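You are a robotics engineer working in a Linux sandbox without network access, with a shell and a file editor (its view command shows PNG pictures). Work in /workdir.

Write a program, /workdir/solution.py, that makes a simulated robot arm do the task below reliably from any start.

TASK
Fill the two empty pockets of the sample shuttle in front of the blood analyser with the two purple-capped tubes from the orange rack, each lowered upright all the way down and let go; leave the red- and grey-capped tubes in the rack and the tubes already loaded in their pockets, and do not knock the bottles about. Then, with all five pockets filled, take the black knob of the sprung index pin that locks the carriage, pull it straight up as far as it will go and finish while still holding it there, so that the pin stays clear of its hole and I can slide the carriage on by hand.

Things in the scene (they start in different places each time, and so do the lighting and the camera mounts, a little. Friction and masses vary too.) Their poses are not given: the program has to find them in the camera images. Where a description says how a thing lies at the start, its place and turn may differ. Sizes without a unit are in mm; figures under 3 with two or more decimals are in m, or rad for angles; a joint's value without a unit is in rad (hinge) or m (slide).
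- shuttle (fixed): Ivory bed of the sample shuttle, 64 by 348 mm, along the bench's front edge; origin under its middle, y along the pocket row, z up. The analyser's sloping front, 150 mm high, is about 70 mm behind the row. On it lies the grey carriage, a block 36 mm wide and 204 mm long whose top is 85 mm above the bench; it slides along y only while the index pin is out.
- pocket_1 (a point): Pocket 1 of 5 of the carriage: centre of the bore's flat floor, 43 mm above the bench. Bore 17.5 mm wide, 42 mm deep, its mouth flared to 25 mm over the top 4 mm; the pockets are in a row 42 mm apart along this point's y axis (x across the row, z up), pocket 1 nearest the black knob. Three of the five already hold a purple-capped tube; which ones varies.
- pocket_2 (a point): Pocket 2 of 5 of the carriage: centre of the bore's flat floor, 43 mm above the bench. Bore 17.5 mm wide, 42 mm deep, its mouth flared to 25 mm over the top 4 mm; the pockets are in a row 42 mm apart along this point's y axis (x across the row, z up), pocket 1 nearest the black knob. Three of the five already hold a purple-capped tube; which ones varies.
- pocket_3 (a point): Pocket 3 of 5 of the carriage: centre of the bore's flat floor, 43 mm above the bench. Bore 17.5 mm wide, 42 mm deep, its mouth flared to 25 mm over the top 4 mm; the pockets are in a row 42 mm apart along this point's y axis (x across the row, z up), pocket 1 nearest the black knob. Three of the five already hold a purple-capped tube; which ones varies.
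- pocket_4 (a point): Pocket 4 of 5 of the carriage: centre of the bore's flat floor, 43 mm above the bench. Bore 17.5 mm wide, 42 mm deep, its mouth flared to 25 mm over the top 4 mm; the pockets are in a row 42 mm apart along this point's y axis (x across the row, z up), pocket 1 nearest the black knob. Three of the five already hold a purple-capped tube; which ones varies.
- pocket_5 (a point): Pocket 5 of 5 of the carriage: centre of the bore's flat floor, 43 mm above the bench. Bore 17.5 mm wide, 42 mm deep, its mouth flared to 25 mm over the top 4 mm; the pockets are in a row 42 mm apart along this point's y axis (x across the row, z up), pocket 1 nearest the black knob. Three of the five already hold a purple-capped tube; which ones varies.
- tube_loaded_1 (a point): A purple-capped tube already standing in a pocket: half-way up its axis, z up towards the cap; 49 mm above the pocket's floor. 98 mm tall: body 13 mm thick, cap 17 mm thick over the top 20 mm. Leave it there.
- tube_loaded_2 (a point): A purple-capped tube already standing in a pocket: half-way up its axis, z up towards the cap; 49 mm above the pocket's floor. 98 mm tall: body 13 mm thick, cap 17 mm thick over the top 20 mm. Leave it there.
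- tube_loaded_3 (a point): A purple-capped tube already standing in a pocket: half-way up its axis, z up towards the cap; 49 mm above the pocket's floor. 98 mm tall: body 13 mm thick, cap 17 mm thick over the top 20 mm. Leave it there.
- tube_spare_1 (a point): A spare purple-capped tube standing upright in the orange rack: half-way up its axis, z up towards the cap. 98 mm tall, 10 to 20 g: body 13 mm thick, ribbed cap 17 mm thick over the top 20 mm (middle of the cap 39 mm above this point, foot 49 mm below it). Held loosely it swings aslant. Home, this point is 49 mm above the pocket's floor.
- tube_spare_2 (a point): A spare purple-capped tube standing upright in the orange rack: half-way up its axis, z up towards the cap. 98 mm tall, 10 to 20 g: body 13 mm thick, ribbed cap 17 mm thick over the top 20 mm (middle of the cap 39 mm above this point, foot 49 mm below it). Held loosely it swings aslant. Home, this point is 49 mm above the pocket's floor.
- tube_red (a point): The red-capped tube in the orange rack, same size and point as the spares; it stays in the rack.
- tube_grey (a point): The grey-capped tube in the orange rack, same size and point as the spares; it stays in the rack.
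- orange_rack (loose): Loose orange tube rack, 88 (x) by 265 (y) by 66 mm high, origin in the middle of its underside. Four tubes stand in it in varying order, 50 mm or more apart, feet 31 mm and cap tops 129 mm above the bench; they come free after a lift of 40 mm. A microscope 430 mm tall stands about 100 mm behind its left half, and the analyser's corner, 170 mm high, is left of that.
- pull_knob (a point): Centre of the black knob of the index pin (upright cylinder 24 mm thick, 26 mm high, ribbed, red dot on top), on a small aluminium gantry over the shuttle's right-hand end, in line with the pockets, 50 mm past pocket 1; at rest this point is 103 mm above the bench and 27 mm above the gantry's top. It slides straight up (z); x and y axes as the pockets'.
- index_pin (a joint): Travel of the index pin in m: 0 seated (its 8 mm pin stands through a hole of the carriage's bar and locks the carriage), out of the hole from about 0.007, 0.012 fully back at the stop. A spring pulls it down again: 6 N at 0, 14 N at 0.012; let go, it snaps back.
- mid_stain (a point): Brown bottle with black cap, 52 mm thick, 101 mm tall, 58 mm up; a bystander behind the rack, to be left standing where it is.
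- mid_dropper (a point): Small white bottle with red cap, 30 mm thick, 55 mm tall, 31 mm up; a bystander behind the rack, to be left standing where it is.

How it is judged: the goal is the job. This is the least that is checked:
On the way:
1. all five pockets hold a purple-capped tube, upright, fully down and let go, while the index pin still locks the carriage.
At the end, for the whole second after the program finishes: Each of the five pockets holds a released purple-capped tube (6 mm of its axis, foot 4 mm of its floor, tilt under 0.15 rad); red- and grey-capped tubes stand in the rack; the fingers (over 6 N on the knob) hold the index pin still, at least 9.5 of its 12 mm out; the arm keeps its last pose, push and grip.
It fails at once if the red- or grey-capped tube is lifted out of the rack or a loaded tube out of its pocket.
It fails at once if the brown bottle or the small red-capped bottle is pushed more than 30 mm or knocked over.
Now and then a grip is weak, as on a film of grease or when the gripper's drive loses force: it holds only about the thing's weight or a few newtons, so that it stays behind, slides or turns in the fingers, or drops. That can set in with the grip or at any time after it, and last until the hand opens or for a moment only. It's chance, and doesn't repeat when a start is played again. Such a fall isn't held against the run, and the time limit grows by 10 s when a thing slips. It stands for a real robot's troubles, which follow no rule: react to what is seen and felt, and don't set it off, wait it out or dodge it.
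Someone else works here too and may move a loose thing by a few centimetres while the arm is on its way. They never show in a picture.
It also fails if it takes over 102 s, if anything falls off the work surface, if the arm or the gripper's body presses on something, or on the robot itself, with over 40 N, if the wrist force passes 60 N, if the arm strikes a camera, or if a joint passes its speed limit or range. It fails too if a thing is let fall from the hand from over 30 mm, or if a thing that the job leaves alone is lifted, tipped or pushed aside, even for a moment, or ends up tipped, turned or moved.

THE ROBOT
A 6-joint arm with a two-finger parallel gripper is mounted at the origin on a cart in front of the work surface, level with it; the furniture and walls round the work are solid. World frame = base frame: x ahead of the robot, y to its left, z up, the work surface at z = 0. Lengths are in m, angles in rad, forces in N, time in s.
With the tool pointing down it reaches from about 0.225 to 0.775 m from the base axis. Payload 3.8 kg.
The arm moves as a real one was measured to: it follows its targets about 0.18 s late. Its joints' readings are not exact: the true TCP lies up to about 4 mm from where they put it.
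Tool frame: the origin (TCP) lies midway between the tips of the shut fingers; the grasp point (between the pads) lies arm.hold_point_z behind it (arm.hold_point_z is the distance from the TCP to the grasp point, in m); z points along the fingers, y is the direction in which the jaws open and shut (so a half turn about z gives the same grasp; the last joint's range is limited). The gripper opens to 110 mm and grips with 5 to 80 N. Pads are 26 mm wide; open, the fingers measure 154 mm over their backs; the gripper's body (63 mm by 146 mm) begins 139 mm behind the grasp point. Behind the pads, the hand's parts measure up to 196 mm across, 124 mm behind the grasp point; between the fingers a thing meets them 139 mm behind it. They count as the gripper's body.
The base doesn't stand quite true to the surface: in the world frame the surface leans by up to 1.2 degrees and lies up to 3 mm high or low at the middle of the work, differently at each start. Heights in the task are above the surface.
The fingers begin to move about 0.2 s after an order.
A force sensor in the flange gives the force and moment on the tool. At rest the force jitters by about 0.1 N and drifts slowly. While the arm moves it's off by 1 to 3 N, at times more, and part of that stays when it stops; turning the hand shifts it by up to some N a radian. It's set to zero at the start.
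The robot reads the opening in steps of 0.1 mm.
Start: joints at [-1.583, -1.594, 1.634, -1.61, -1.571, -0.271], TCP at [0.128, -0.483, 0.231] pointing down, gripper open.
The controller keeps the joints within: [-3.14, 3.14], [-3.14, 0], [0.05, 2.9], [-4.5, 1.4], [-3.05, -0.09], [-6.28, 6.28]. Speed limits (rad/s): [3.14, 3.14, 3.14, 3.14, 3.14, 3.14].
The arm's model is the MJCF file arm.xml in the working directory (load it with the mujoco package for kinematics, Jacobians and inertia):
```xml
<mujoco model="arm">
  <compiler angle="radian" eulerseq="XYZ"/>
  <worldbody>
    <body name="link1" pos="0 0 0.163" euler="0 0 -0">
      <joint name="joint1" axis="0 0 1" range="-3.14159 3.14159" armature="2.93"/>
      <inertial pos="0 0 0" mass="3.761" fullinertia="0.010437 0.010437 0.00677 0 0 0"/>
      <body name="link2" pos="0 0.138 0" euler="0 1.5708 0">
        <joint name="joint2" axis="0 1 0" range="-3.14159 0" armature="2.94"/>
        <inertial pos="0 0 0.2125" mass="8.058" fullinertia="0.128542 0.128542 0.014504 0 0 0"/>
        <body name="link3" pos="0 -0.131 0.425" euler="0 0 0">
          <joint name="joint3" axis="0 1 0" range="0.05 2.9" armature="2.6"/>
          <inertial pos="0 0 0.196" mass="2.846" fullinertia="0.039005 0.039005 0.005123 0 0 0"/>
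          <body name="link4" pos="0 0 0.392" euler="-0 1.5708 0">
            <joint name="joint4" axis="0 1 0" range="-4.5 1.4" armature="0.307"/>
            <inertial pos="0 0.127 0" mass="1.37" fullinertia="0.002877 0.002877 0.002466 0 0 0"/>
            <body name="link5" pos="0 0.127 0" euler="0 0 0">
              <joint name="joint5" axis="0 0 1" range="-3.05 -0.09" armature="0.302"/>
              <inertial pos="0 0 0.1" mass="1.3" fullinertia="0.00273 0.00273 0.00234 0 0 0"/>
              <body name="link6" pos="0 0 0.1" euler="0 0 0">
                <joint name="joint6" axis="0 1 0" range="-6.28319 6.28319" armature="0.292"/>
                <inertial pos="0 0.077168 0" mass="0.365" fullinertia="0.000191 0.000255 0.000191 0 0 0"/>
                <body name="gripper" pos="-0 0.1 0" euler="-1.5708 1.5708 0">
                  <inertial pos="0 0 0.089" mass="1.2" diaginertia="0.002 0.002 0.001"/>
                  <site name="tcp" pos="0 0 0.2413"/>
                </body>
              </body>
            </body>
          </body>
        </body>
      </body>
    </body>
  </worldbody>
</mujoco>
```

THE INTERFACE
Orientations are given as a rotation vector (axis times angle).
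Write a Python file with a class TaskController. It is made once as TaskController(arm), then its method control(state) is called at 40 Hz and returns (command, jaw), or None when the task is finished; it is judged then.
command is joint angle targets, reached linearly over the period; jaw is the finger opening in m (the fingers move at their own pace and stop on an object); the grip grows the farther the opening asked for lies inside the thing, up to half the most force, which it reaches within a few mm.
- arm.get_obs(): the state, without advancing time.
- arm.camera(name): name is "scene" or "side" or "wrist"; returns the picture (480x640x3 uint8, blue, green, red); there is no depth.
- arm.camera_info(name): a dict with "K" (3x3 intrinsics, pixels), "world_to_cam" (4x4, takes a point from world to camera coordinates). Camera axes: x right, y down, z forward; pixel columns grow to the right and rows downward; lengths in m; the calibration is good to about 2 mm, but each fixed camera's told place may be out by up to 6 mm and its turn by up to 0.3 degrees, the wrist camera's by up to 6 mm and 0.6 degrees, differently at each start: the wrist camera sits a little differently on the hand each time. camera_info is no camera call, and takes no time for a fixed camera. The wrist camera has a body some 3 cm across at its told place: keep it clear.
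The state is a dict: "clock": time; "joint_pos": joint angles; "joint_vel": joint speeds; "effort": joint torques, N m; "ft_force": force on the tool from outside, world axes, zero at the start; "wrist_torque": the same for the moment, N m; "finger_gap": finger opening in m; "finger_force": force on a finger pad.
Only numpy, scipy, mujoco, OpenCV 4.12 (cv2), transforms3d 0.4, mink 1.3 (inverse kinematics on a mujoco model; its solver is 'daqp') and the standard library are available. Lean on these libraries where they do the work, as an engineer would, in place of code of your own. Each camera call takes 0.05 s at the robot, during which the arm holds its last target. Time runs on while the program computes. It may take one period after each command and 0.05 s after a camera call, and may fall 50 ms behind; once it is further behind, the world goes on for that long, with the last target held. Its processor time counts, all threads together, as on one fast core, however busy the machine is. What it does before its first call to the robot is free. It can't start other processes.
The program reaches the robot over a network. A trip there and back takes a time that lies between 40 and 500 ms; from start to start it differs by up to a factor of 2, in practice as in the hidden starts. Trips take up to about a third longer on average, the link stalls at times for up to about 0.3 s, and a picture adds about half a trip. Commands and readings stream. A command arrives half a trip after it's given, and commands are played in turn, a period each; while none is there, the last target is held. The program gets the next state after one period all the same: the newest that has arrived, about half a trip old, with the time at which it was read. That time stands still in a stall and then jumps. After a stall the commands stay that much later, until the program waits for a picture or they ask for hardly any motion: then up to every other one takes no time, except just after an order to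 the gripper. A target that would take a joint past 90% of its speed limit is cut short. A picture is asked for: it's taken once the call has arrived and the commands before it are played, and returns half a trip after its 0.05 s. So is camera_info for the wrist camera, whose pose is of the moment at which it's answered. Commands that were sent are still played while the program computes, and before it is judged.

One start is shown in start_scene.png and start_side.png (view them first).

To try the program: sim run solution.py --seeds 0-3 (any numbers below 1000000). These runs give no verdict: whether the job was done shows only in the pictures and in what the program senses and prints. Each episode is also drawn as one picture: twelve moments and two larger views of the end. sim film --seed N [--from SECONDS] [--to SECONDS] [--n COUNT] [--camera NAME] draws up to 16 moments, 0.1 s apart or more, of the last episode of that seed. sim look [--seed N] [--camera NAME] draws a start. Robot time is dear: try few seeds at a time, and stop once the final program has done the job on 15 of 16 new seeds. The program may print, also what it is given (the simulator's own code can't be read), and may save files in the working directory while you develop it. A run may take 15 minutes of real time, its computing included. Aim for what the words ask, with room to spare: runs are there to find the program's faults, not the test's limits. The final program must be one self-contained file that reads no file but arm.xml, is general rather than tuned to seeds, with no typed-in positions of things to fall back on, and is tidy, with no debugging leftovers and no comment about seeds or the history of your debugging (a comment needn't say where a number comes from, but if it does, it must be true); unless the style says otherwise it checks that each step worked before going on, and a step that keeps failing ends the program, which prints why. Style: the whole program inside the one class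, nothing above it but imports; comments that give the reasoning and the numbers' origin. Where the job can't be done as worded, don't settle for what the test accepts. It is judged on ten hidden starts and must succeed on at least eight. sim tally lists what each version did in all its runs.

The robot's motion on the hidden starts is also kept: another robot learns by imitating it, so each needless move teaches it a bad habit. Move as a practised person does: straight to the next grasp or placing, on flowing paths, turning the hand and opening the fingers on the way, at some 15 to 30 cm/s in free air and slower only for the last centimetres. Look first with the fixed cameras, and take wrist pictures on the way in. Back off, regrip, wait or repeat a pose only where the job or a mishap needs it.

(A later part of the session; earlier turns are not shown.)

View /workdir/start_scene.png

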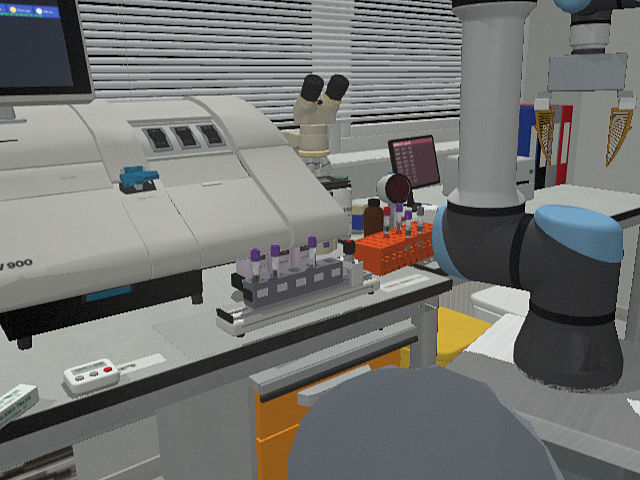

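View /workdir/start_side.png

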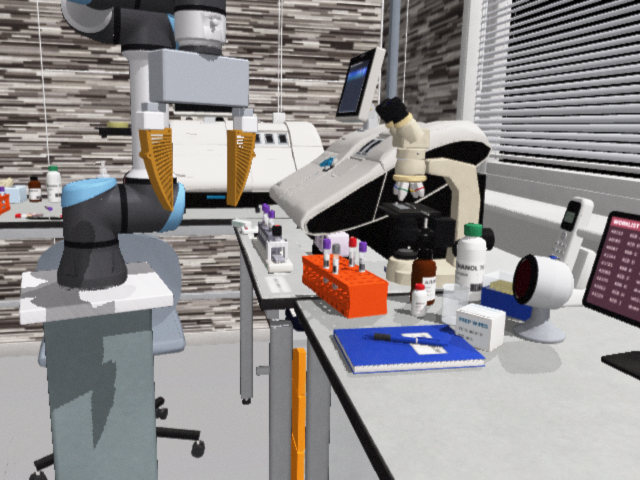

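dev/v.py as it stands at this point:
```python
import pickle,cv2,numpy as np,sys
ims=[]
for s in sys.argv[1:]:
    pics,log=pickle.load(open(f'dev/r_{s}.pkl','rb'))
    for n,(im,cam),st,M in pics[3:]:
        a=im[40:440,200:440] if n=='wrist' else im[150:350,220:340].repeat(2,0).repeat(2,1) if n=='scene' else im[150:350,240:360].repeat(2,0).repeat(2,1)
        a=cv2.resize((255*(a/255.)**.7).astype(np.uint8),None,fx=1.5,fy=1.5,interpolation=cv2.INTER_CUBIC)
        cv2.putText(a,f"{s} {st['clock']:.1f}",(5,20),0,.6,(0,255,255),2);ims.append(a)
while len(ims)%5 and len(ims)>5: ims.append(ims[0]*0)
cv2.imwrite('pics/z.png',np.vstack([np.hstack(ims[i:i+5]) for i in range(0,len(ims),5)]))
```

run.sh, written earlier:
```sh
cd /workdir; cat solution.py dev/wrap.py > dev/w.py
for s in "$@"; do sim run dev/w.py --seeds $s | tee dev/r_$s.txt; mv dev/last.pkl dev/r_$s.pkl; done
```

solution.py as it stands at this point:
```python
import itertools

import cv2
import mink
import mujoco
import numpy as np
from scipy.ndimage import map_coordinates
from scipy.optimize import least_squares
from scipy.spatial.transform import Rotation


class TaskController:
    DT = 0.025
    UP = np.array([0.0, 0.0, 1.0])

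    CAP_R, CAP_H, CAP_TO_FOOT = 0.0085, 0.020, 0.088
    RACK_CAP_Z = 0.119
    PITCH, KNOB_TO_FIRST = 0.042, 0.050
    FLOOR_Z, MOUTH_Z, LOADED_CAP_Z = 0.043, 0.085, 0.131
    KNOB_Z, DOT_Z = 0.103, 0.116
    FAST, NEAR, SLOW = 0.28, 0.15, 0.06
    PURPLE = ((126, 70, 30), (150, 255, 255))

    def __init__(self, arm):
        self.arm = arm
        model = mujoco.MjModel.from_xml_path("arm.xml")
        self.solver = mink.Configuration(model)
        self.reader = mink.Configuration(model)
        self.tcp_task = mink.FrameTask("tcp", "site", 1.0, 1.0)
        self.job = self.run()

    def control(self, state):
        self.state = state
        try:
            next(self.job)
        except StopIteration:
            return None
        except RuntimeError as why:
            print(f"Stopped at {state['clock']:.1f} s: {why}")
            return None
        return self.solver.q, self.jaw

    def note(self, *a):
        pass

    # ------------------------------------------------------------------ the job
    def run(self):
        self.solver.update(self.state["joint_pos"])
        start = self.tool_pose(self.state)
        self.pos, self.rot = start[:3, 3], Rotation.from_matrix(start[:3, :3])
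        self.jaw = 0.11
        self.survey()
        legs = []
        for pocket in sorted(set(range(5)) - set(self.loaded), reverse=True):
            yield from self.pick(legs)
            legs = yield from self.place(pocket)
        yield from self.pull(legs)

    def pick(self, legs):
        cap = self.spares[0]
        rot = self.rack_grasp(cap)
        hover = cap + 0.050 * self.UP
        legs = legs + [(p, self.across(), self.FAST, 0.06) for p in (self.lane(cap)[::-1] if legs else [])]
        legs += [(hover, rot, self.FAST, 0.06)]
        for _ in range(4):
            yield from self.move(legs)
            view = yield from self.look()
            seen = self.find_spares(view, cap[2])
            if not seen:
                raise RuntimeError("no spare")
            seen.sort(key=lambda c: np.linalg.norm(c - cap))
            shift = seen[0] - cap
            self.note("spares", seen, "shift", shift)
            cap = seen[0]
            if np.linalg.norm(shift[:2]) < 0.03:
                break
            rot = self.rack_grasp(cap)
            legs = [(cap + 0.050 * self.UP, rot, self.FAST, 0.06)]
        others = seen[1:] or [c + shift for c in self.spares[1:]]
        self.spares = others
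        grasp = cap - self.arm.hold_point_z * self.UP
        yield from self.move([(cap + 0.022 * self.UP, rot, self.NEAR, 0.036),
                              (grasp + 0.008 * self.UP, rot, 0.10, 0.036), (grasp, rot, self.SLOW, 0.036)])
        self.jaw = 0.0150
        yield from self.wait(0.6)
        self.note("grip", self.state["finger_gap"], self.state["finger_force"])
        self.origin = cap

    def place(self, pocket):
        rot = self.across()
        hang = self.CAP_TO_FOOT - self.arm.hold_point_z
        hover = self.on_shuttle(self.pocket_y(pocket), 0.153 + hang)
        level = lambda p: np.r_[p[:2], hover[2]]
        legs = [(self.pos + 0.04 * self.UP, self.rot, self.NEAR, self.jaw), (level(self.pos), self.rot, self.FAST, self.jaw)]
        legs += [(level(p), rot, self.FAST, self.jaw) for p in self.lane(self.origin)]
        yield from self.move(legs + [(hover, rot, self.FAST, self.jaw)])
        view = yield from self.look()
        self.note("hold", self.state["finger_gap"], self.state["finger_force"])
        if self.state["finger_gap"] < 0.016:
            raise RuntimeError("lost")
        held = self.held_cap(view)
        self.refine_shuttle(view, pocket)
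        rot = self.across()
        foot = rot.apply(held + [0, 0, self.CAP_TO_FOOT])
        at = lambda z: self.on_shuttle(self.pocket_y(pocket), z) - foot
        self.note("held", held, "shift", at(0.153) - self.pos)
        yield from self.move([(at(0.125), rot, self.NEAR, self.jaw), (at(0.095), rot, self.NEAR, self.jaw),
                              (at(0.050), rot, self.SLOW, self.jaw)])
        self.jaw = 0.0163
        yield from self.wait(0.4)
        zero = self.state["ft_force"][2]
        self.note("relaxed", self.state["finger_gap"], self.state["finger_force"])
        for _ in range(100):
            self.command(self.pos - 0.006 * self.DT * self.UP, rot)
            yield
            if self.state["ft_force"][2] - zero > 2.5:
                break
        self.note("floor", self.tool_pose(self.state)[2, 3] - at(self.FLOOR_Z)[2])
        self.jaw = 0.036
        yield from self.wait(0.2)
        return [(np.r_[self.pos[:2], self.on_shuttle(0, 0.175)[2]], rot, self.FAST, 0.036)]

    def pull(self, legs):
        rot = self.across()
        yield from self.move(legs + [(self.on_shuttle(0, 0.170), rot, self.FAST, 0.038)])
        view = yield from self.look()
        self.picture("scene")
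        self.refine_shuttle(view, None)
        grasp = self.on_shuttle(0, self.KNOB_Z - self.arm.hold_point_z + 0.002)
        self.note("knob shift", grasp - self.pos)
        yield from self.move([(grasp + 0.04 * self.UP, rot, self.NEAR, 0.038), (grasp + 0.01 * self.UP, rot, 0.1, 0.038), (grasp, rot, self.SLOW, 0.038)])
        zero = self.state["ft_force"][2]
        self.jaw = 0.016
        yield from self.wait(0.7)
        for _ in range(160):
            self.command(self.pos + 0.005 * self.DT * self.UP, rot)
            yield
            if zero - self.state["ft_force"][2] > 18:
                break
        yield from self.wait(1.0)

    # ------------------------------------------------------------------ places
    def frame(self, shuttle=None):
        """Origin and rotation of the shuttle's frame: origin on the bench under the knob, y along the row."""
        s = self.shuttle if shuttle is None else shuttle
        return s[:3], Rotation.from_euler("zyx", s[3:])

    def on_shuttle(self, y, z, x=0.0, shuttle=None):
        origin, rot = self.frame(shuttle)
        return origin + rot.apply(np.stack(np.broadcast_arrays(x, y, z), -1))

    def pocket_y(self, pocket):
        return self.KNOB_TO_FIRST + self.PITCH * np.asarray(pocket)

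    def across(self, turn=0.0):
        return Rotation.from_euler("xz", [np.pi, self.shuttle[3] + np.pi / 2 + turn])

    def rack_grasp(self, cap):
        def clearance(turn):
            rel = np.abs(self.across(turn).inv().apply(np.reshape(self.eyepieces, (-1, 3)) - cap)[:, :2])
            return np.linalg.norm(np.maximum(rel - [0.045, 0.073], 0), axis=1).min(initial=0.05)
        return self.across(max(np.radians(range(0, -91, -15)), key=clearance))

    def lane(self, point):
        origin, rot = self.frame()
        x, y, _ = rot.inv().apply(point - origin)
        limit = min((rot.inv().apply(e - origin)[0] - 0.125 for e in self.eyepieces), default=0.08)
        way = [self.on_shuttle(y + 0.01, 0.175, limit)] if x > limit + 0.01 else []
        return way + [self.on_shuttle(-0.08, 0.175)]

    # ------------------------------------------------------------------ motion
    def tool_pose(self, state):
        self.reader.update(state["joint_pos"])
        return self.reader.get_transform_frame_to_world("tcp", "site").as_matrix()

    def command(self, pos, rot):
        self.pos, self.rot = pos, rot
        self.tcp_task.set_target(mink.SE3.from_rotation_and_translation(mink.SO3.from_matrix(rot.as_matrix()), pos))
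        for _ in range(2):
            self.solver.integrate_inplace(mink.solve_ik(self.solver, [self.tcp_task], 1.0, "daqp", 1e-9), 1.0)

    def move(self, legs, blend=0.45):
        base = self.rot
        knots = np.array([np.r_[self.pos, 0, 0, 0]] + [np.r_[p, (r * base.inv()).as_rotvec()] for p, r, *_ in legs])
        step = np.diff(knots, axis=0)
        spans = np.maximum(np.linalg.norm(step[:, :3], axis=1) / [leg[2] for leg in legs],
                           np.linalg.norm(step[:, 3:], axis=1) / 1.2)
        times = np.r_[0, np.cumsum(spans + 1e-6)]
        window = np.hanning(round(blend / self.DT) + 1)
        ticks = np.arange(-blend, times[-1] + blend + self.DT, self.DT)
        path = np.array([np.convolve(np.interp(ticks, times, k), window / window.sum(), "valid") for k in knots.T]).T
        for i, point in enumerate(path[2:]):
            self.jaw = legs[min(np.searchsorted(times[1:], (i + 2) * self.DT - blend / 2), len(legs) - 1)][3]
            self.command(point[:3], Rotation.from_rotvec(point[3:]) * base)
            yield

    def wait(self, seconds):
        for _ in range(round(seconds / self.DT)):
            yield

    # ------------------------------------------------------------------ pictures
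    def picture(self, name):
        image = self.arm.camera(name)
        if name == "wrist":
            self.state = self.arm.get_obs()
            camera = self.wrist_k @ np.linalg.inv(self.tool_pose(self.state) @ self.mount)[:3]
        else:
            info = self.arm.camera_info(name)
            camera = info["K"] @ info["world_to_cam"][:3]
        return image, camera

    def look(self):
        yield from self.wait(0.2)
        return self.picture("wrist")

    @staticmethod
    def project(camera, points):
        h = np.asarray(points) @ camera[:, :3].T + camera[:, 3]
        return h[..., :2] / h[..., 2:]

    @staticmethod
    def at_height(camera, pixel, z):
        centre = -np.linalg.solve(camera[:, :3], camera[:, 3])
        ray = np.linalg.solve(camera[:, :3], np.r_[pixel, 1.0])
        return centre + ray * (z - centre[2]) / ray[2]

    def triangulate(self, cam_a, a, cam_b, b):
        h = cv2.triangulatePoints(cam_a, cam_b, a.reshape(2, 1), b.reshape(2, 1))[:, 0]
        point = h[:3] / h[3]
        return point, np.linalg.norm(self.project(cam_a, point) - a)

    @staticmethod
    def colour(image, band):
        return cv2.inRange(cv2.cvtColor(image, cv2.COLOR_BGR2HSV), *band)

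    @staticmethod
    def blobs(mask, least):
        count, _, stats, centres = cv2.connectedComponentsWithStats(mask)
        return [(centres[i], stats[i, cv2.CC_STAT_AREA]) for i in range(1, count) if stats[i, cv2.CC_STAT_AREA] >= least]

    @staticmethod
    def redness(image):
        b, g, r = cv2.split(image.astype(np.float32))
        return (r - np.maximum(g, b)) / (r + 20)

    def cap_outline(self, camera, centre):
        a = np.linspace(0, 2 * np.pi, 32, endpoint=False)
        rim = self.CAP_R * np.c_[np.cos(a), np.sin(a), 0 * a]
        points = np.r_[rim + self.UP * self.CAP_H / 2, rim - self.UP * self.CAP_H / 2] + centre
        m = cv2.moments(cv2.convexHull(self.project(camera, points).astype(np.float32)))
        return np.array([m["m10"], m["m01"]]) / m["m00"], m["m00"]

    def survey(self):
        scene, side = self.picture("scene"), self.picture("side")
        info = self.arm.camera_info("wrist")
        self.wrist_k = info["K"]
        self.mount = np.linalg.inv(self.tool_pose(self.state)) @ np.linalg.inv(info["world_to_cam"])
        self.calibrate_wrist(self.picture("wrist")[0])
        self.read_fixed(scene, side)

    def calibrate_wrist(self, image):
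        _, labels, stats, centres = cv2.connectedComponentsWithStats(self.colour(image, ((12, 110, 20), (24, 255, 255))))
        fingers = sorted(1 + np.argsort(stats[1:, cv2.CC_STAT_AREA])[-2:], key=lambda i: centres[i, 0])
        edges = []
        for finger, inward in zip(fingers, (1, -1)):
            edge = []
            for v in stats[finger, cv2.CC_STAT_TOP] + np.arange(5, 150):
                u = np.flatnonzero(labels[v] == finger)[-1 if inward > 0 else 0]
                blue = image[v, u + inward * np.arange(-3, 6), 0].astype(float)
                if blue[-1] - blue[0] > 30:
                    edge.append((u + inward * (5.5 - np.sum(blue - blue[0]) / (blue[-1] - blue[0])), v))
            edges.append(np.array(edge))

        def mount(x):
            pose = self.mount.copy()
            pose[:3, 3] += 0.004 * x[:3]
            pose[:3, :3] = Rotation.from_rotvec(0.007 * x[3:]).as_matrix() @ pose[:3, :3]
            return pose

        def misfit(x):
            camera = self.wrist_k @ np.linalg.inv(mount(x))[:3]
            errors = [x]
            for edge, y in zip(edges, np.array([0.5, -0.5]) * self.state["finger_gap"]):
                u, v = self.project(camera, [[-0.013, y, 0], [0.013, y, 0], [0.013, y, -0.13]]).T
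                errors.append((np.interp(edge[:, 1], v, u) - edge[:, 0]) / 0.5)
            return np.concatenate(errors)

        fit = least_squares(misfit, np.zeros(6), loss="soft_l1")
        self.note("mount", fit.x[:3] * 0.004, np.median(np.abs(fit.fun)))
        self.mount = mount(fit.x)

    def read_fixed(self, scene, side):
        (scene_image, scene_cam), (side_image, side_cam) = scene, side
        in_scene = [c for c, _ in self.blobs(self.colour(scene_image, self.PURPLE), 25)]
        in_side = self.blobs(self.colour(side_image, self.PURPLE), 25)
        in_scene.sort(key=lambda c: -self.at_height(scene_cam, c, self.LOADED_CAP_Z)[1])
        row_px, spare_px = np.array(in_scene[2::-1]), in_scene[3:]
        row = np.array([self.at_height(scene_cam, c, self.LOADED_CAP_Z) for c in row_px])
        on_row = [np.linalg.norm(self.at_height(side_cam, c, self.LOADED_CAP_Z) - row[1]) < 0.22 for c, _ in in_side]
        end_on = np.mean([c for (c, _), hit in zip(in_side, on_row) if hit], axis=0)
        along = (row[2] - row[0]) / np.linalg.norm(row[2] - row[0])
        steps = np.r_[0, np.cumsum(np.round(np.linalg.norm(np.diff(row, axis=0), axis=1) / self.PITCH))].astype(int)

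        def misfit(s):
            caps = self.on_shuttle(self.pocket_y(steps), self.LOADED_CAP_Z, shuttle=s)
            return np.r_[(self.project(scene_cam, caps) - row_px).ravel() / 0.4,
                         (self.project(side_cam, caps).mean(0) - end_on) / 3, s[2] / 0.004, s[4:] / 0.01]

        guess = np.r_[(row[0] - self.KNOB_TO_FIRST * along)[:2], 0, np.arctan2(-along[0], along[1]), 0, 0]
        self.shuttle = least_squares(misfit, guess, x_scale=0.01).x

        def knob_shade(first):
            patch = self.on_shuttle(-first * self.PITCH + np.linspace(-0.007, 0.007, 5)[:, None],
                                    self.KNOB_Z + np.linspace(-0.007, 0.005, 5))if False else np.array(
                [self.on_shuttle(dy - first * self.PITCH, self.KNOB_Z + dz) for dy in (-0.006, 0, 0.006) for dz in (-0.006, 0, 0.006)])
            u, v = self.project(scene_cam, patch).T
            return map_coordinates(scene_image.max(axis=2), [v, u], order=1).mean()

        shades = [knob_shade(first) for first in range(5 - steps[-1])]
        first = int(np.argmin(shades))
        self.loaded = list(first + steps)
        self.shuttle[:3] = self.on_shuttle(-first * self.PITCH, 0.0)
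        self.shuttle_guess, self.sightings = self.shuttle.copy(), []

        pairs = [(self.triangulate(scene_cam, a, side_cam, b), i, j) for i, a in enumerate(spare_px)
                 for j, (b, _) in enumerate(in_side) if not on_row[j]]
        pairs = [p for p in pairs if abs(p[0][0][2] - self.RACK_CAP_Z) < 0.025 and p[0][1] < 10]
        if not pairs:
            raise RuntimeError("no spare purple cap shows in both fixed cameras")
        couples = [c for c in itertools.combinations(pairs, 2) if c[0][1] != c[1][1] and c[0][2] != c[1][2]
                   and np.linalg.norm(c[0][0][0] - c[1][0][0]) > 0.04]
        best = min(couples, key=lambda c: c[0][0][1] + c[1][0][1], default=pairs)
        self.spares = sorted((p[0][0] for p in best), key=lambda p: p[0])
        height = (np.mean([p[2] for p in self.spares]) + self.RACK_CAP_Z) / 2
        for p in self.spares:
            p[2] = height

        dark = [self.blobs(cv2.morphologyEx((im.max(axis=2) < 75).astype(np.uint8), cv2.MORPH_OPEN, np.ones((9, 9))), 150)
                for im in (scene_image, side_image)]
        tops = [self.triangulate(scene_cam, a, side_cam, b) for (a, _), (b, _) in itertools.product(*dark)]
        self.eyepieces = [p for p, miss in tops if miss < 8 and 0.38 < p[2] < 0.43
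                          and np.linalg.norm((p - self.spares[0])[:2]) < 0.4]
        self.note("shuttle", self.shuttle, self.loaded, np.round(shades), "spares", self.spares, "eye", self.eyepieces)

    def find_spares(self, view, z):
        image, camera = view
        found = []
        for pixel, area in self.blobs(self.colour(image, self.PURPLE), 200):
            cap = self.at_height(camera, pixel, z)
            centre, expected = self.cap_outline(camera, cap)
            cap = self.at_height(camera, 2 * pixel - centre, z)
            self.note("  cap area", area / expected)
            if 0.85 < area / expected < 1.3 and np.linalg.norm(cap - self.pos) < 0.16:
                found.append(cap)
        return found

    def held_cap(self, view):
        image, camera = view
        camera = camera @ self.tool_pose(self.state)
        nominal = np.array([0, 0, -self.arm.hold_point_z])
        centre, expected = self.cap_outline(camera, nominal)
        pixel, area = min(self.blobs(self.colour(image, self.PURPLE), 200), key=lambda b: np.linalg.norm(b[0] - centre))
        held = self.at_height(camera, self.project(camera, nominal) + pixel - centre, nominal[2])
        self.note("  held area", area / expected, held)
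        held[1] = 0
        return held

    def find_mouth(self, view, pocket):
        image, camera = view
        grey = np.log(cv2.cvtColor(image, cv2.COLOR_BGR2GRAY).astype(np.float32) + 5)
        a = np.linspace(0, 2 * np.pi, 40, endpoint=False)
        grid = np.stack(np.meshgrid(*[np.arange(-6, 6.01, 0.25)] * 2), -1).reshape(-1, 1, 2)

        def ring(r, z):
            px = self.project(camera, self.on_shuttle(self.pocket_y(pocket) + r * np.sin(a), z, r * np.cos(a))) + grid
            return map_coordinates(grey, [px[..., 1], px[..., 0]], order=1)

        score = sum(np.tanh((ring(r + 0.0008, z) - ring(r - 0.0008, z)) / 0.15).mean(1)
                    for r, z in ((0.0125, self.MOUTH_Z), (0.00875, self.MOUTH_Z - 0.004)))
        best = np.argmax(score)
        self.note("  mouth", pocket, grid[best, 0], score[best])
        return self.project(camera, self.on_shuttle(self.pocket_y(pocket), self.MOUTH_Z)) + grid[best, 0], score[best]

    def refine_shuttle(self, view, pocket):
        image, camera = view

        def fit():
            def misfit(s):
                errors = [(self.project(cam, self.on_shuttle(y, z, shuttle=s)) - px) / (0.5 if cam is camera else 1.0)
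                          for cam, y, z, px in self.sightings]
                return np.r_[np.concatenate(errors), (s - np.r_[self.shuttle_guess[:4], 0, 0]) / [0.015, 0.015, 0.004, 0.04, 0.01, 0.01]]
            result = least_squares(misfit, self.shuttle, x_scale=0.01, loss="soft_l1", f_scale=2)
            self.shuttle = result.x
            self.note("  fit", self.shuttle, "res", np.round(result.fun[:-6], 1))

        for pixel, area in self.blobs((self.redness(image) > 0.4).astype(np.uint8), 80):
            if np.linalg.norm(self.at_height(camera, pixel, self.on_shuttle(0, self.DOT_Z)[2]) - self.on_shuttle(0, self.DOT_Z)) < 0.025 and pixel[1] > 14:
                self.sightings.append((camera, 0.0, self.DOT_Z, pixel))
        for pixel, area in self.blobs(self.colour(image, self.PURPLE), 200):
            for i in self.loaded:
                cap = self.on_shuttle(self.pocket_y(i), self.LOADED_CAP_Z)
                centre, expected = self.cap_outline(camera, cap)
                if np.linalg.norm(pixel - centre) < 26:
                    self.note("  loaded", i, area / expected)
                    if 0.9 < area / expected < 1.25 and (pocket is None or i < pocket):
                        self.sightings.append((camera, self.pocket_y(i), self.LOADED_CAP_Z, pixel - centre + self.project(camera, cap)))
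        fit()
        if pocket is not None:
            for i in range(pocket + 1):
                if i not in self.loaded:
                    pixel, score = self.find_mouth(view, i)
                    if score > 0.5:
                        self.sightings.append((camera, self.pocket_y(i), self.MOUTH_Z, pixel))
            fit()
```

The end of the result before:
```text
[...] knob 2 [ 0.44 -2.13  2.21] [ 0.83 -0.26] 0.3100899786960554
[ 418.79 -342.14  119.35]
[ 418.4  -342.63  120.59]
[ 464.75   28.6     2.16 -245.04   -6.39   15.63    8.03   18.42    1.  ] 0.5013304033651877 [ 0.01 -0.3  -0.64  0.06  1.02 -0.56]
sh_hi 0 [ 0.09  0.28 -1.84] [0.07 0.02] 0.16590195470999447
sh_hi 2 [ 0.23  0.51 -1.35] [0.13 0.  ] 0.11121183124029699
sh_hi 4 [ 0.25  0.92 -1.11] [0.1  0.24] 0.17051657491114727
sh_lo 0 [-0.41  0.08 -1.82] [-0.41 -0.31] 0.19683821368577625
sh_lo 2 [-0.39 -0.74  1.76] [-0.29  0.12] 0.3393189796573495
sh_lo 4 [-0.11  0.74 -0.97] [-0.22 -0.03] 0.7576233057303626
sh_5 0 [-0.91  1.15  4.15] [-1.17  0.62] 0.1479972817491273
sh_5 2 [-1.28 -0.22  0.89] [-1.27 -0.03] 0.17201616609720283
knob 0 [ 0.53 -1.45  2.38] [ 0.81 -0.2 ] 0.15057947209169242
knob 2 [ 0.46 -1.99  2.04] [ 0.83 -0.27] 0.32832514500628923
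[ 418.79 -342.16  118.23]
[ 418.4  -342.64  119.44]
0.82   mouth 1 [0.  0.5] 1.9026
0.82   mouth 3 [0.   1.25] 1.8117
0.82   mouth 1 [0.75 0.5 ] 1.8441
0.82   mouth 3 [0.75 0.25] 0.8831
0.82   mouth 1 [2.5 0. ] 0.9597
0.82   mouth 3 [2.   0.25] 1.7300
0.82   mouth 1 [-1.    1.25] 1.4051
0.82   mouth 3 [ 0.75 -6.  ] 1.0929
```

```bash
cd /workdir; python - <<'E'
s=open('solution.py').read()
def cut(a,b,new):
    global s
    i=s.index(a);j=s.index(b,i) if b else len(s);s=s[:i]+new+s[j:]
cut('    def cap_outline','    def survey','''    def cap_rims(self, image):
        purple = self.colour(image, self.PURPLE)
        blue, green, _ = cv2.split(image.astype(np.float32))
        spokes, radii = self.CIRCLE[:, :2], np.arange(0, 45, 0.25)
        rims = []
        for pixel, _ in self.blobs(purple, 200):
            u, v = (pixel + spokes[:, None] * radii[:, None]).transpose(2, 0, 1)
            ends = np.argmin(map_coordinates(purple, [v, u], order=0), axis=1)
            rim = []
            for spoke, tint, end in zip(spokes, map_coordinates(blue - green, [v, u], order=1), ends):
                fall = tint[max(end - 8, 0):end + 13]
                if end >= 8 and fall[0] - fall[-1] > 8:
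                    rim.append(pixel + spoke * (radii[end - 8] + 0.25 * (np.sum(fall - fall[-1]) / (fall[0] - fall[-1]) - 0.5)))
            if len(rim) > 24:
                rims.append(np.array(rim))
        return rims

    def off_outline(self, camera, rim, centre, lean=(0, 0)):
        cap = np.concatenate([self.CIRCLE * r + self.UP * z for r, z in self.CAP_PROFILE])
        pixels = self.project(camera, centre + Rotation.from_rotvec([*lean, 0]).apply(cap))
        normals = self.CIRCLE[:, :2].T
        return (rim @ normals - (pixels @ normals).max(axis=0)).max(axis=1)

    def fit_cap(self, camera, rim, z, free_height=False):
        guess = self.at_height(camera, rim.mean(axis=0), z)
        shift = lambda x: 0.001 * (x if free_height else np.r_[x, 0])
        fit = least_squares(lambda x: self.off_outline(camera, rim, guess + shift(x)) / 0.3, np.zeros(2 + free_height),
                            loss="cauchy", ftol=1e-4, xtol=1e-3)
        return guess + shift(fit.x), 0.3 * np.quantile(np.abs(fit.fun), 0.75)

''')
cut('    def find_spares','    def find_mouth','''    def find_spares(self, view, z):
        image, camera = view
        found = []
        for rim in self.cap_rims(image):
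            cap, miss = self.fit_cap(camera, rim, z, True)
            self.note("  cap", cap, miss)
            if miss < 0.8 and abs(cap[2] - z) < 0.02 and np.linalg.norm(cap - self.pos) < 0.16:
                found.append(self.at_height(camera, self.project(camera, cap), 0.6 * cap[2] + 0.4 * z))
        return found

    def held_cap(self, view):
        image, camera = view
        nominal = self.pos + self.arm.hold_point_z * self.UP
        rim = min(self.cap_rims(image), key=lambda r: np.linalg.norm(r.mean(0) - self.project(camera, nominal)))
        local = lambda p: self.rot.inv().apply(p - self.tool_pose(self.state)[:3, 3])
        cap, miss = self.fit_cap(camera, rim, nominal[2], True)
        self.note("  held free", local(cap), miss)
        cap, miss = self.fit_cap(camera, rim, nominal[2])
        self.note("  held", local(cap), miss)
        return local(cap) * [1, 0, 1]

''')
cut('    def refine_shuttle',None,'''    def refine_shuttle(self, view, pocket):
        image, camera = view
        prior, sightings = self.shuttle.copy(), []

        def fit():
            y, z, pixels = map(np.array, zip(*sightings))
            result = least_squares(lambda s: np.r_[(self.project(camera, self.on_shuttle(y, z, shuttle=s)) - pixels).ravel() / 0.4,
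                                                   (s - prior) / self.doubt], self.shuttle, x_scale=0.01, loss="soft_l1", f_scale=2, ftol=1e-4)
            self.shuttle = result.x
            self.note("  fit", self.shuttle, "res", np.round(result.fun[:-6] * 0.4, 1))

        dot = self.on_shuttle(0, self.DOT_Z)
        for pixel, area in self.blobs((self.redness(image) > 0.4).astype(np.uint8), 80):
            if np.linalg.norm(self.at_height(camera, pixel, dot[2]) - dot) < 0.025 and pixel[1] > 14:
                sightings.append((0.0, self.DOT_Z, pixel))
        for rim in self.cap_rims(image):
            for i in self.loaded:
                cap = self.on_shuttle(self.pocket_y(i), self.LOADED_CAP_Z)
                if np.linalg.norm(rim.mean(0) - self.project(camera, cap)) < 26 and (pocket is None or i != pocket + 1):
                    cap, miss = self.fit_cap(camera, rim, cap[2])
                    self.note("  loaded", i, miss)
                    if miss < 0.6:
                        sightings.append((self.pocket_y(i), self.LOADED_CAP_Z, self.project(camera, cap)))
        fit()
        if pocket is not None:
            for i in range(pocket + 1):
                if i not in self.loaded:
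                    pixel, score = self.find_mouth(view, i)
                    if score > 0.8:
                        sightings.append((self.pocket_y(i), self.MOUTH_Z, pixel))
            fit()
        self.doubt = np.array([0.003, 0.003, 0.002, 0.01, 0.007, 0.005])
''')
s=s.replace("self.shuttle_guess, self.sightings = self.shuttle.copy(), []","self.doubt = np.array([0.015, 0.015, 0.004, 0.04, 0.01, 0.01])")
s=s.replace("    FAST, NEAR","""    CAP_PROFILE = ((0.00685, 0.010), (0.00804, 0.0088), (0.00804, -0.0096))
    CIRCLE = Rotation.from_euler("z", np.arange(0, 360, 7.5), degrees=True).apply([1, 0, 0])
    FAST, NEAR""")
open('solution.py','w').write(s)
E
bash dev/run.sh 0; python dev/v.py 0
cat > dev/l.py <<'E'
import pickle,numpy as np,mujoco,sys
np.set_printoptions(precision=1,suppress=True,linewidth=170,floatmode='fixed')
m=mujoco.MjModel.from_xml_path('arm.xml');D=mujoco.MjData(m)
def fk(q):
    D.qpos[:]=q;mujoco.mj_kinematics(m,D);return D.site_xpos[0]*1000
pics,log=pickle.load(open(f'dev/r_{sys.argv[1]}.pkl','rb'))
a,b,k=float(sys.argv[2]),float(sys.argv[3]),int(sys.argv[4])
for st,p,j,q in log[::k]:
    if a<=st['clock']<=b:print(f"{st['clock']:.3f}",p*1000,fk(st['joint_pos']),st['ft_force'],f"jaw {j*1000:.1f} gap {st['finger_gap']*1000:.1f} f {st['finger_force']:.1f}")
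E
```

View /workdir/pics/z.png

```text
seed 0: ran (9.32 s, 0.05 s of it while the program computed)
  peaks (forces smoothed over 0.04 s; joint_speed as a share of its limit): {'wrist_N': 1.88, 'joint_speed': 0.32}
  printed:
    0.81 mount [-0.003   0.0041  0.0015] 0.2387
    0.81 shuttle [ 0.461   0.0171  0.0007 -0.2522 -0.002   0.0077] [0 2 4] [51.] spares [[ 0.411  -0.3491  0.1174] [ 0.477  -0.3049  0.1174]] eye [[ 0.6544 -0.2393  0.4042] [ 0.6195 -0.2885  0.4026]]
    2.89   cap [ 0.4189 -0.3426  0.121 ] 0.2130
    2.89 spares [[ 0.419  -0.3421  0.1196]] shift [0.008  0.0069 0.0022]
    4.57 grip 0.0152 3.4307
    7.95 hold 0.0151 3.8106
    Stopped at 7.7 s: lost
seed 0 drawn, picture: /workdir/pics/film_12_0.png
1 run
```

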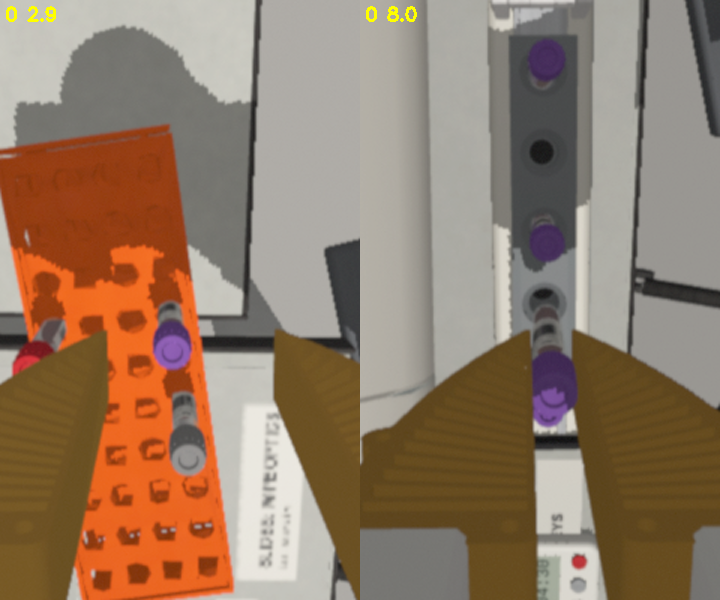

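```bash
cd /workdir; sed -i 's/self.jaw = 0.0150/self.jaw = 0.011/; s/if self.state\["finger_gap"\] < 0.016:/if self.state["finger_force"] < 1:/; s/self.jaw = 0.0163/self.jaw = 0.0145/' solution.py; bash dev/run.sh 0; python dev/v.py 0; python dev/l.py 0 3.5 5.5 3;  python dev/l.py 0 8.5 12.5 3
```

View /workdir/pics/z.png

```text
seed 0: ran (31.5 s, 0.11 s of it while the program computed)
  peaks (forces smoothed over 0.04 s; joint_speed as a share of its limit): {'wrist_N': 42.82, 'joint_speed': 0.32}
  printed:
    0.81 mount [-0.003   0.0041  0.0015] 0.2387
    0.81 shuttle [ 0.461   0.0171  0.0007 -0.2522 -0.002   0.0077] [0 2 4] [51.] spares [[ 0.411  -0.3491  0.1174] [ 0.477  -0.3049  0.1174]] eye [[ 0.6544 -0.2393  0.4042] [ 0.6195 -0.2885  0.4026]]
    2.89   cap [ 0.4189 -0.3426  0.121 ] 0.2130
    2.89 spares [[ 0.419  -0.3421  0.1196]] shift [0.008  0.0069 0.0022]
    4.57 grip 0.0132 39.9997
    7.95 hold 0.0132 39.9996
    7.95   held free [ 0.003   0.0004 -0.0103] 5.1422
    7.95   held [ 0.0001  0.001  -0.0189] 5.9273
    7.95   loaded 0 0.4963
    7.95   loaded 2 0.3487
    7.95   fit [ 0.4632  0.0288  0.0018 -0.2474 -0.002   0.0077] res [ 0.  0. -0. -0.]
    7.95   mouth 1 [0.75 0.5 ] 0.9420
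    7.95   mouth 3 [0.25 1.25] 1.5870
    7.95   fit [ 0.4624  0.0303  0.0018 -0.2487  0.0024  0.019 ] res [ 0.2 -0.1  0.   0.2 -0.3  0.1  0.1 -0.3]
    7.95 held [ 0.0001  0.     -0.0189] shift [0.0016 0.012  0.0028]
    9.98 relaxed 0.0144 10.3979
    11.16 floor 0.0019
    14.28   cap [ 0.4849 -0.2984  0.1199] 0.2355
    14.28 spares [[ 0.4849 -0.2984  0.1198]] shift [-0.0001 -0.0005  0.0002]
    15.96 grip 0.0132 39.9999
    18.94 hold 0.0132 39.9998
    18.94   held free [ 0.0006  0.0003 -0.0184] 3.3703
    18.94   held [ 0.0004  0.0003 -0.0189] 3.4236
    18.94   loaded 0 0.2068
    18.94   loaded 4 9.1592
    18.94   fit [ 0.4635  0.0297  0.0019 -0.2459  0.0027  0.0191] res [ 0.1  0.  -0.1 -0. ]
    18.94   mouth 1 [-0.5  0. ] 1.8316
    18.94   fit [ 0.4637  0.0297  0.0019 -0.2489  0.0007  0.0187] res [ 0.1  0.  -0.2 -0.   0.1  0. ]
    18.94 held [ 0.0004  0.     -0.0189] shift [0.0007 0.0003 0.0001]
    20.92 relaxed 0.0144 10.3468
    22.07 floor 0.0020
    23.73   loaded 0 0.4240
    23.73   loaded 2 0.4789
    23.73   fit [ 0.4644  0.0286  0.0027 -0.2455  0.0003  0.0201] res [ 0.1  0.1 -0.   0.  -0.  -0.1]
    23.73 knob shift [ 0.0006  0.0003 -0.0831]
seed 0 drawn, picture: /workdir/pics/film_13_0.png
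1 run
3.517 [ 419.0 -342.1  115.6] [ 415.8 -345.2  150.3] [ 4.7 -1.7 -0.1] jaw 36.0 gap 36.0 f 0.0
3.592 [ 419.0 -342.1  109.3] [ 417.3 -343.8  142.3] [ 4.4 -1.5  0.2] jaw 36.0 gap 36.0 f 0.0
3.667 [ 419.0 -342.1  104.7] [ 418.2 -343.0  134.3] [ 4.4 -2.0  0.0] jaw 36.0 gap 36.0 f 0.0
3.742 [ 419.0 -342.1  102.0] [ 418.7 -342.6  126.6] [ 4.2 -2.4  0.1] jaw 36.0 gap 36.0 f 0.0
3.817 [ 419.0 -342.1  100.9] [ 418.9 -342.3  119.4] [ 5.5 -1.9  0.1] jaw 36.0 gap 36.0 f 0.0
3.892 [ 419.0 -342.1  100.7] [ 419.0 -342.2  113.0] [ 4.8 -1.9 -0.6] jaw 36.0 gap 36.0 f 0.0
3.967 [ 419.0 -342.1  100.7] [ 419.0 -342.1  107.9] [ 4.3 -2.1 -0.6] jaw 11.0 gap 36.0 f 0.0
4.042 [ 419.0 -342.1  100.7] [ 419.0 -342.1  104.4] [ 4.6 -1.8  0.2] jaw 11.0 gap 36.0 f 0.0
4.117 [ 419.0 -342.1  100.7] [ 419.0 -342.1  102.4] [ 4.8 -2.5 -0.0] jaw 11.0 gap 36.0 f 0.0
4.192 [ 419.0 -342.1  100.7] [ 419.0 -342.1  101.4] [ 4.4 -2.2  0.1] jaw 11.0 gap 36.0 f 0.0
4.267 [ 419.0 -342.1  100.7] [ 419.0 -342.1  101.0] [ 4.7 -2.1  0.2] jaw 11.0 gap 36.0 f 0.0
4.342 [ 419.0 -342.1  100.7] [ 419.0 -342.1  100.8] [ 4.6 -2.1  0.1] jaw 11.0 gap 31.2 f 0.0
4.417 [ 419.0 -342.1  100.7] [ 419.0 -342.1  100.7] [ 4.7 -1.8  0.2] jaw 11.0 gap 15.8 f 2.0
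4.492 [ 419.0 -342.1  100.7] [ 419.0 -342.1  100.7] [ 4.3 -1.8  0.1] jaw 11.0 gap 13.2 f 40.0
4.567 [ 419.0 -342.1  100.7] [ 419.0 -342.1  100.7] [ 4.5 -2.1  0.6] jaw 11.0 gap 13.2 f 40.0
4.642 [ 419.0 -342.1  101.2] [ 419.0 -342.1  100.7] [ 4.7 -2.2  0.7] jaw 11.0 gap 13.2 f 40.0
4.717 [ 419.0 -342.1  104.0] [ 419.0 -342.1  100.7] [ 4.5 -1.8  0.6] jaw 11.0 gap 13.2 f 40.0
4.792 [ 419.0 -342.1  110.2] [ 419.0 -342.1  100.7] [ 4.4 -2.2  0.6] jaw 11.0 gap 13.2 f 40.0
4.867 [ 419.0 -342.1  119.8] [ 419.0 -342.1  100.8] [ 4.5 -2.1  0.0] jaw 11.0 gap 13.2 f 40.0
4.942 [ 419.0 -342.1  131.9] [ 419.0 -342.1  101.5] [ 4.8 -1.9 -0.3] jaw 11.0 gap 13.2 f 40.0
5.017 [ 419.0 -342.1  146.8] [ 418.9 -342.0  104.0] [ 4.6 -2.4 -1.2] jaw 11.0 gap 13.2 f 40.0
5.092 [ 419.0 -342.1  164.8] [ 418.9 -342.0  109.1] [ 4.2 -1.9 -2.2] jaw 11.0 gap 13.2 f 40.0
5.167 [ 419.1 -341.9  184.8] [ 419.0 -342.1  117.1] [ 3.8 -3.6 -2.1] jaw 11.0 gap 13.2 f 40.0
5.242 [ 419.3 -339.3  203.1] [ 419.0 -342.1  127.8] [ 4.8 -2.9 -1.3] jaw 11.0 gap 13.2 f 40.0
5.317 [ 419.9 -331.3  216.1] [ 419.1 -342.2  141.4] [ 4.7 -2.3 -2.6] jaw 11.0 gap 13.2 f 40.0
5.392 [ 421.0 -316.7  222.4] [ 419.2 -342.4  157.8] [ 4.0 -1.5 -2.0] jaw 11.0 gap 13.2 f 40.0
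5.467 [ 422.5 -297.3  224.1] [ 419.4 -342.0  175.9] [ 3.9 -2.7 -0.4] jaw 11.0 gap 13.2 f 40.0
8.558 [506.0 198.8 173.4] [505.3 190.7 213.7] [ 4.6 -2.6  1.0] jaw 11.0 gap 13.2 f 40.0
8.633 [506.0 199.0 166.2] [505.7 193.5 205.7] [ 4.7 -3.1 -0.4] jaw 11.0 gap 13.2 f 40.0
8.708 [505.9 199.1 160.9] [505.9 195.8 196.4] [ 4.6 -2.8  0.9] jaw 11.0 gap 13.2 f 40.0
8.783 [505.9 199.2 156.3] [506.0 197.4 187.1] [ 5.7 -1.7 -0.0] jaw 11.0 gap 13.2 f 40.0
8.858 [505.9 199.2 151.8] [506.0 198.2 178.3] [ 4.1 -2.1 -1.1] jaw 11.0 gap 13.2 f 40.0
8.933 [505.9 199.3 147.3] [506.0 198.6 170.7] [ 3.2 -2.1 -0.1] jaw 11.0 gap 13.2 f 40.0
9.008 [505.9 199.4 142.8] [506.0 198.9 164.4] [ 4.4 -2.1  0.4] jaw 11.0 gap 13.2 f 40.0
9.083 [505.9 199.5 138.3] [506.0 199.1 159.1] [ 3.7 -2.4  0.4] jaw 11.0 gap 13.2 f 40.0
9.158 [505.9 199.6 133.8] [506.0 199.2 154.2] [ 4.9 -1.8  0.3] jaw 11.0 gap 13.2 f 40.0
9.233 [505.9 199.7 129.6] [505.9 199.3 149.6] [ 4.2 -1.9 -0.1] jaw 11.0 gap 13.2 f 40.0
9.308 [505.9 199.7 126.4] [505.9 199.4 145.0] [ 4.5 -2.8 -0.1] jaw 11.0 gap 13.2 f 40.0
9.383 [505.9 199.8 124.7] [505.9 199.5 140.5] [ 4.6 -2.0  0.1] jaw 11.0 gap 13.2 f 40.0
9.458 [505.9 199.8 124.1] [505.9 199.5 136.0] [ 4.5 -2.4  0.4] jaw 11.0 gap 13.2 f 40.0
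9.533 [505.9 199.8 124.0] [505.9 199.6 131.9] [ 4.9 -2.4 -0.4] jaw 11.0 gap 13.2 f 40.0
9.608 [505.9 199.8 124.0] [505.8 199.6 128.6] [ 5.1 -2.6  0.5] jaw 14.5 gap 13.2 f 40.0
9.683 [505.9 199.8 124.0] [505.8 199.7 126.3] [ 4.7 -2.6 -0.0] jaw 14.5 gap 13.2 f 40.0
9.758 [505.9 199.8 124.0] [505.8 199.7 125.0] [ 4.5 -2.7  0.1] jaw 14.5 gap 13.2 f 40.0
9.833 [505.9 199.8 124.0] [505.8 199.7 124.5] [ 4.4 -2.6  0.5] jaw 14.5 gap 13.2 f 40.0
9.908 [505.9 199.8 124.0] [505.8 199.7 124.2] [ 4.3 -2.6  0.3] jaw 14.5 gap 13.2 f 40.0
9.983 [505.9 199.8 123.9] [505.8 199.7 124.1] [ 4.5 -2.3  0.3] jaw 14.5 gap 14.4 f 10.4
10.058 [505.9 199.8 123.4] [505.8 199.7 124.0] [ 5.0 -2.0  0.5] jaw 14.5 gap 14.7 f 6.7
10.133 [505.9 199.8 123.0] [505.8 199.7 124.0] [ 4.7 -2.6  0.3] jaw 14.5 gap 14.7 f 6.3
10.208 [505.9 199.8 122.5] [505.8 199.7 124.0] [ 4.5 -2.2  0.3] jaw 14.5 gap 14.7 f 6.3
10.283 [505.9 199.8 122.1] [505.9 199.7 123.8] [ 4.8 -2.1  0.4] jaw 14.5 gap 14.7 f 6.3
10.358 [505.9 199.8 121.6] [505.9 199.7 123.5] [ 4.6 -2.7  0.5] jaw 14.5 gap 14.7 f 6.3
10.433 [505.9 199.8 121.2] [505.8 199.8 123.1] [ 4.6 -2.5  0.2] jaw 14.5 gap 14.7 f 6.3
10.508 [505.9 199.8 120.7] [505.8 199.7 122.7] [ 4.5 -2.0  0.4] jaw 14.5 gap 14.7 f 6.3
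10.583 [505.9 199.8 120.3] [505.8 199.7 122.3] [ 4.5 -2.2  0.3] jaw 14.5 gap 14.7 f 6.3
10.658 [505.9 199.8 119.8] [505.8 199.7 121.8] [ 5.0 -2.6  0.4] jaw 14.5 gap 14.7 f 6.3
10.733 [505.9 199.8 119.4] [505.8 199.7 121.4] [ 4.4 -2.3 -0.0] jaw 14.5 gap 14.7 f 6.3
10.808 [505.9 199.8 118.9] [505.8 199.8 120.9] [ 4.3 -2.3  0.6] jaw 14.5 gap 14.7 f 6.3
10.883 [505.9 199.8 118.5] [505.8 199.7 120.5] [ 4.3 -2.0  0.8] jaw 14.5 gap 14.7 f 6.3
10.958 [505.9 199.8 118.0] [505.8 199.7 120.0] [ 4.6 -2.1 -0.0] jaw 14.5 gap 14.7 f 6.3
11.033 [505.9 199.8 117.6] [505.8 199.7 119.6] [ 4.4 -2.3  0.3] jaw 14.5 gap 14.7 f 6.3
11.108 [505.9 199.8 117.1] [505.8 199.7 119.1] [ 4.1 -2.2  0.2] jaw 14.5 gap 14.7 f 6.3
11.183 [505.9 199.8 117.0] [506.0 199.8 118.8] [ 4.1 -2.2  3.5] jaw 36.0 gap 14.7 f 6.3
11.258 [505.9 199.8 117.0] [506.1 199.8 118.6] [ 3.7 -2.8  6.1] jaw 36.0 gap 14.7 f 6.4
11.333 [505.9 199.8 117.0] [506.3 199.8 118.3] [ 3.5 -2.6  8.4] jaw 36.0 gap 14.7 f 6.4
11.408 [505.9 199.8 117.4] [506.4 199.8 118.1] [ 3.8 -3.0 10.4] jaw 36.0 gap 14.7 f 6.5
11.483 [505.9 199.8 120.8] [506.5 199.8 118.1] [ 3.5 -2.5 11.1] jaw 36.0 gap 14.7 f 6.6
11.558 [505.9 199.8 130.1] [506.0 199.8 117.5] [ 4.1 -2.2  0.2] jaw 36.0 gap 25.8 f 0.0
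11.633 [505.7 199.1 145.3] [505.8 199.8 117.1] [ 4.3 -2.2  0.5] jaw 36.0 gap 33.8 f 0.0
11.708 [504.7 195.0 161.1] [505.7 199.7 117.9] [ 4.5 -2.0 -0.2] jaw 36.0 gap 35.6 f 0.0
11.783 [502.1 184.9 171.6] [505.6 199.7 121.1] [ 5.2 -2.5 -1.5] jaw 60.0 gap 35.9 f 0.0
11.858 [498.1 168.8 175.8] [505.6 199.5 128.8] [ 3.9 -2.1 -1.3] jaw 60.0 gap 36.0 f 0.0
11.933 [493.2 149.1 176.5] [505.6 198.5 140.6] [ 6.0 -2.0 -0.8] jaw 60.0 gap 36.0 f 0.0
12.008 [488.1 128.8 176.4] [504.9 194.7 153.7] [ 4.8 -1.4 -0.7] jaw 60.0 gap 36.0 f 0.0
12.083 [483.0 108.4 176.3] [503.0 186.2 164.3] [ 5.3 -0.2  0.7] jaw 60.0 gap 36.0 f 0.0
12.158 [477.9  88.0 176.2] [499.7 172.9 170.8] [ 4.9 -0.2 -0.1] jaw 60.0 gap 47.5 f 0.0
12.233 [472.8  67.7 176.0] [495.6 155.9 174.1] [ 4.7 -0.7  0.9] jaw 60.0 gap 57.4 f 0.0
12.308 [467.7  47.3 175.9] [490.9 137.1 175.5] [ 4.9 -1.5  0.2] jaw 60.0 gap 59.5 f 0.0
12.383 [462.6  26.9 175.8] [486.0 117.3 176.0] [ 4.1 -0.7 -0.6] jaw 60.0 gap 59.9 f 0.0
12.458 [457.5   6.6 175.7] [481.0  97.2 176.2] [ 3.6 -0.8  0.6] jaw 60.0 gap 60.0 f 0.0
```

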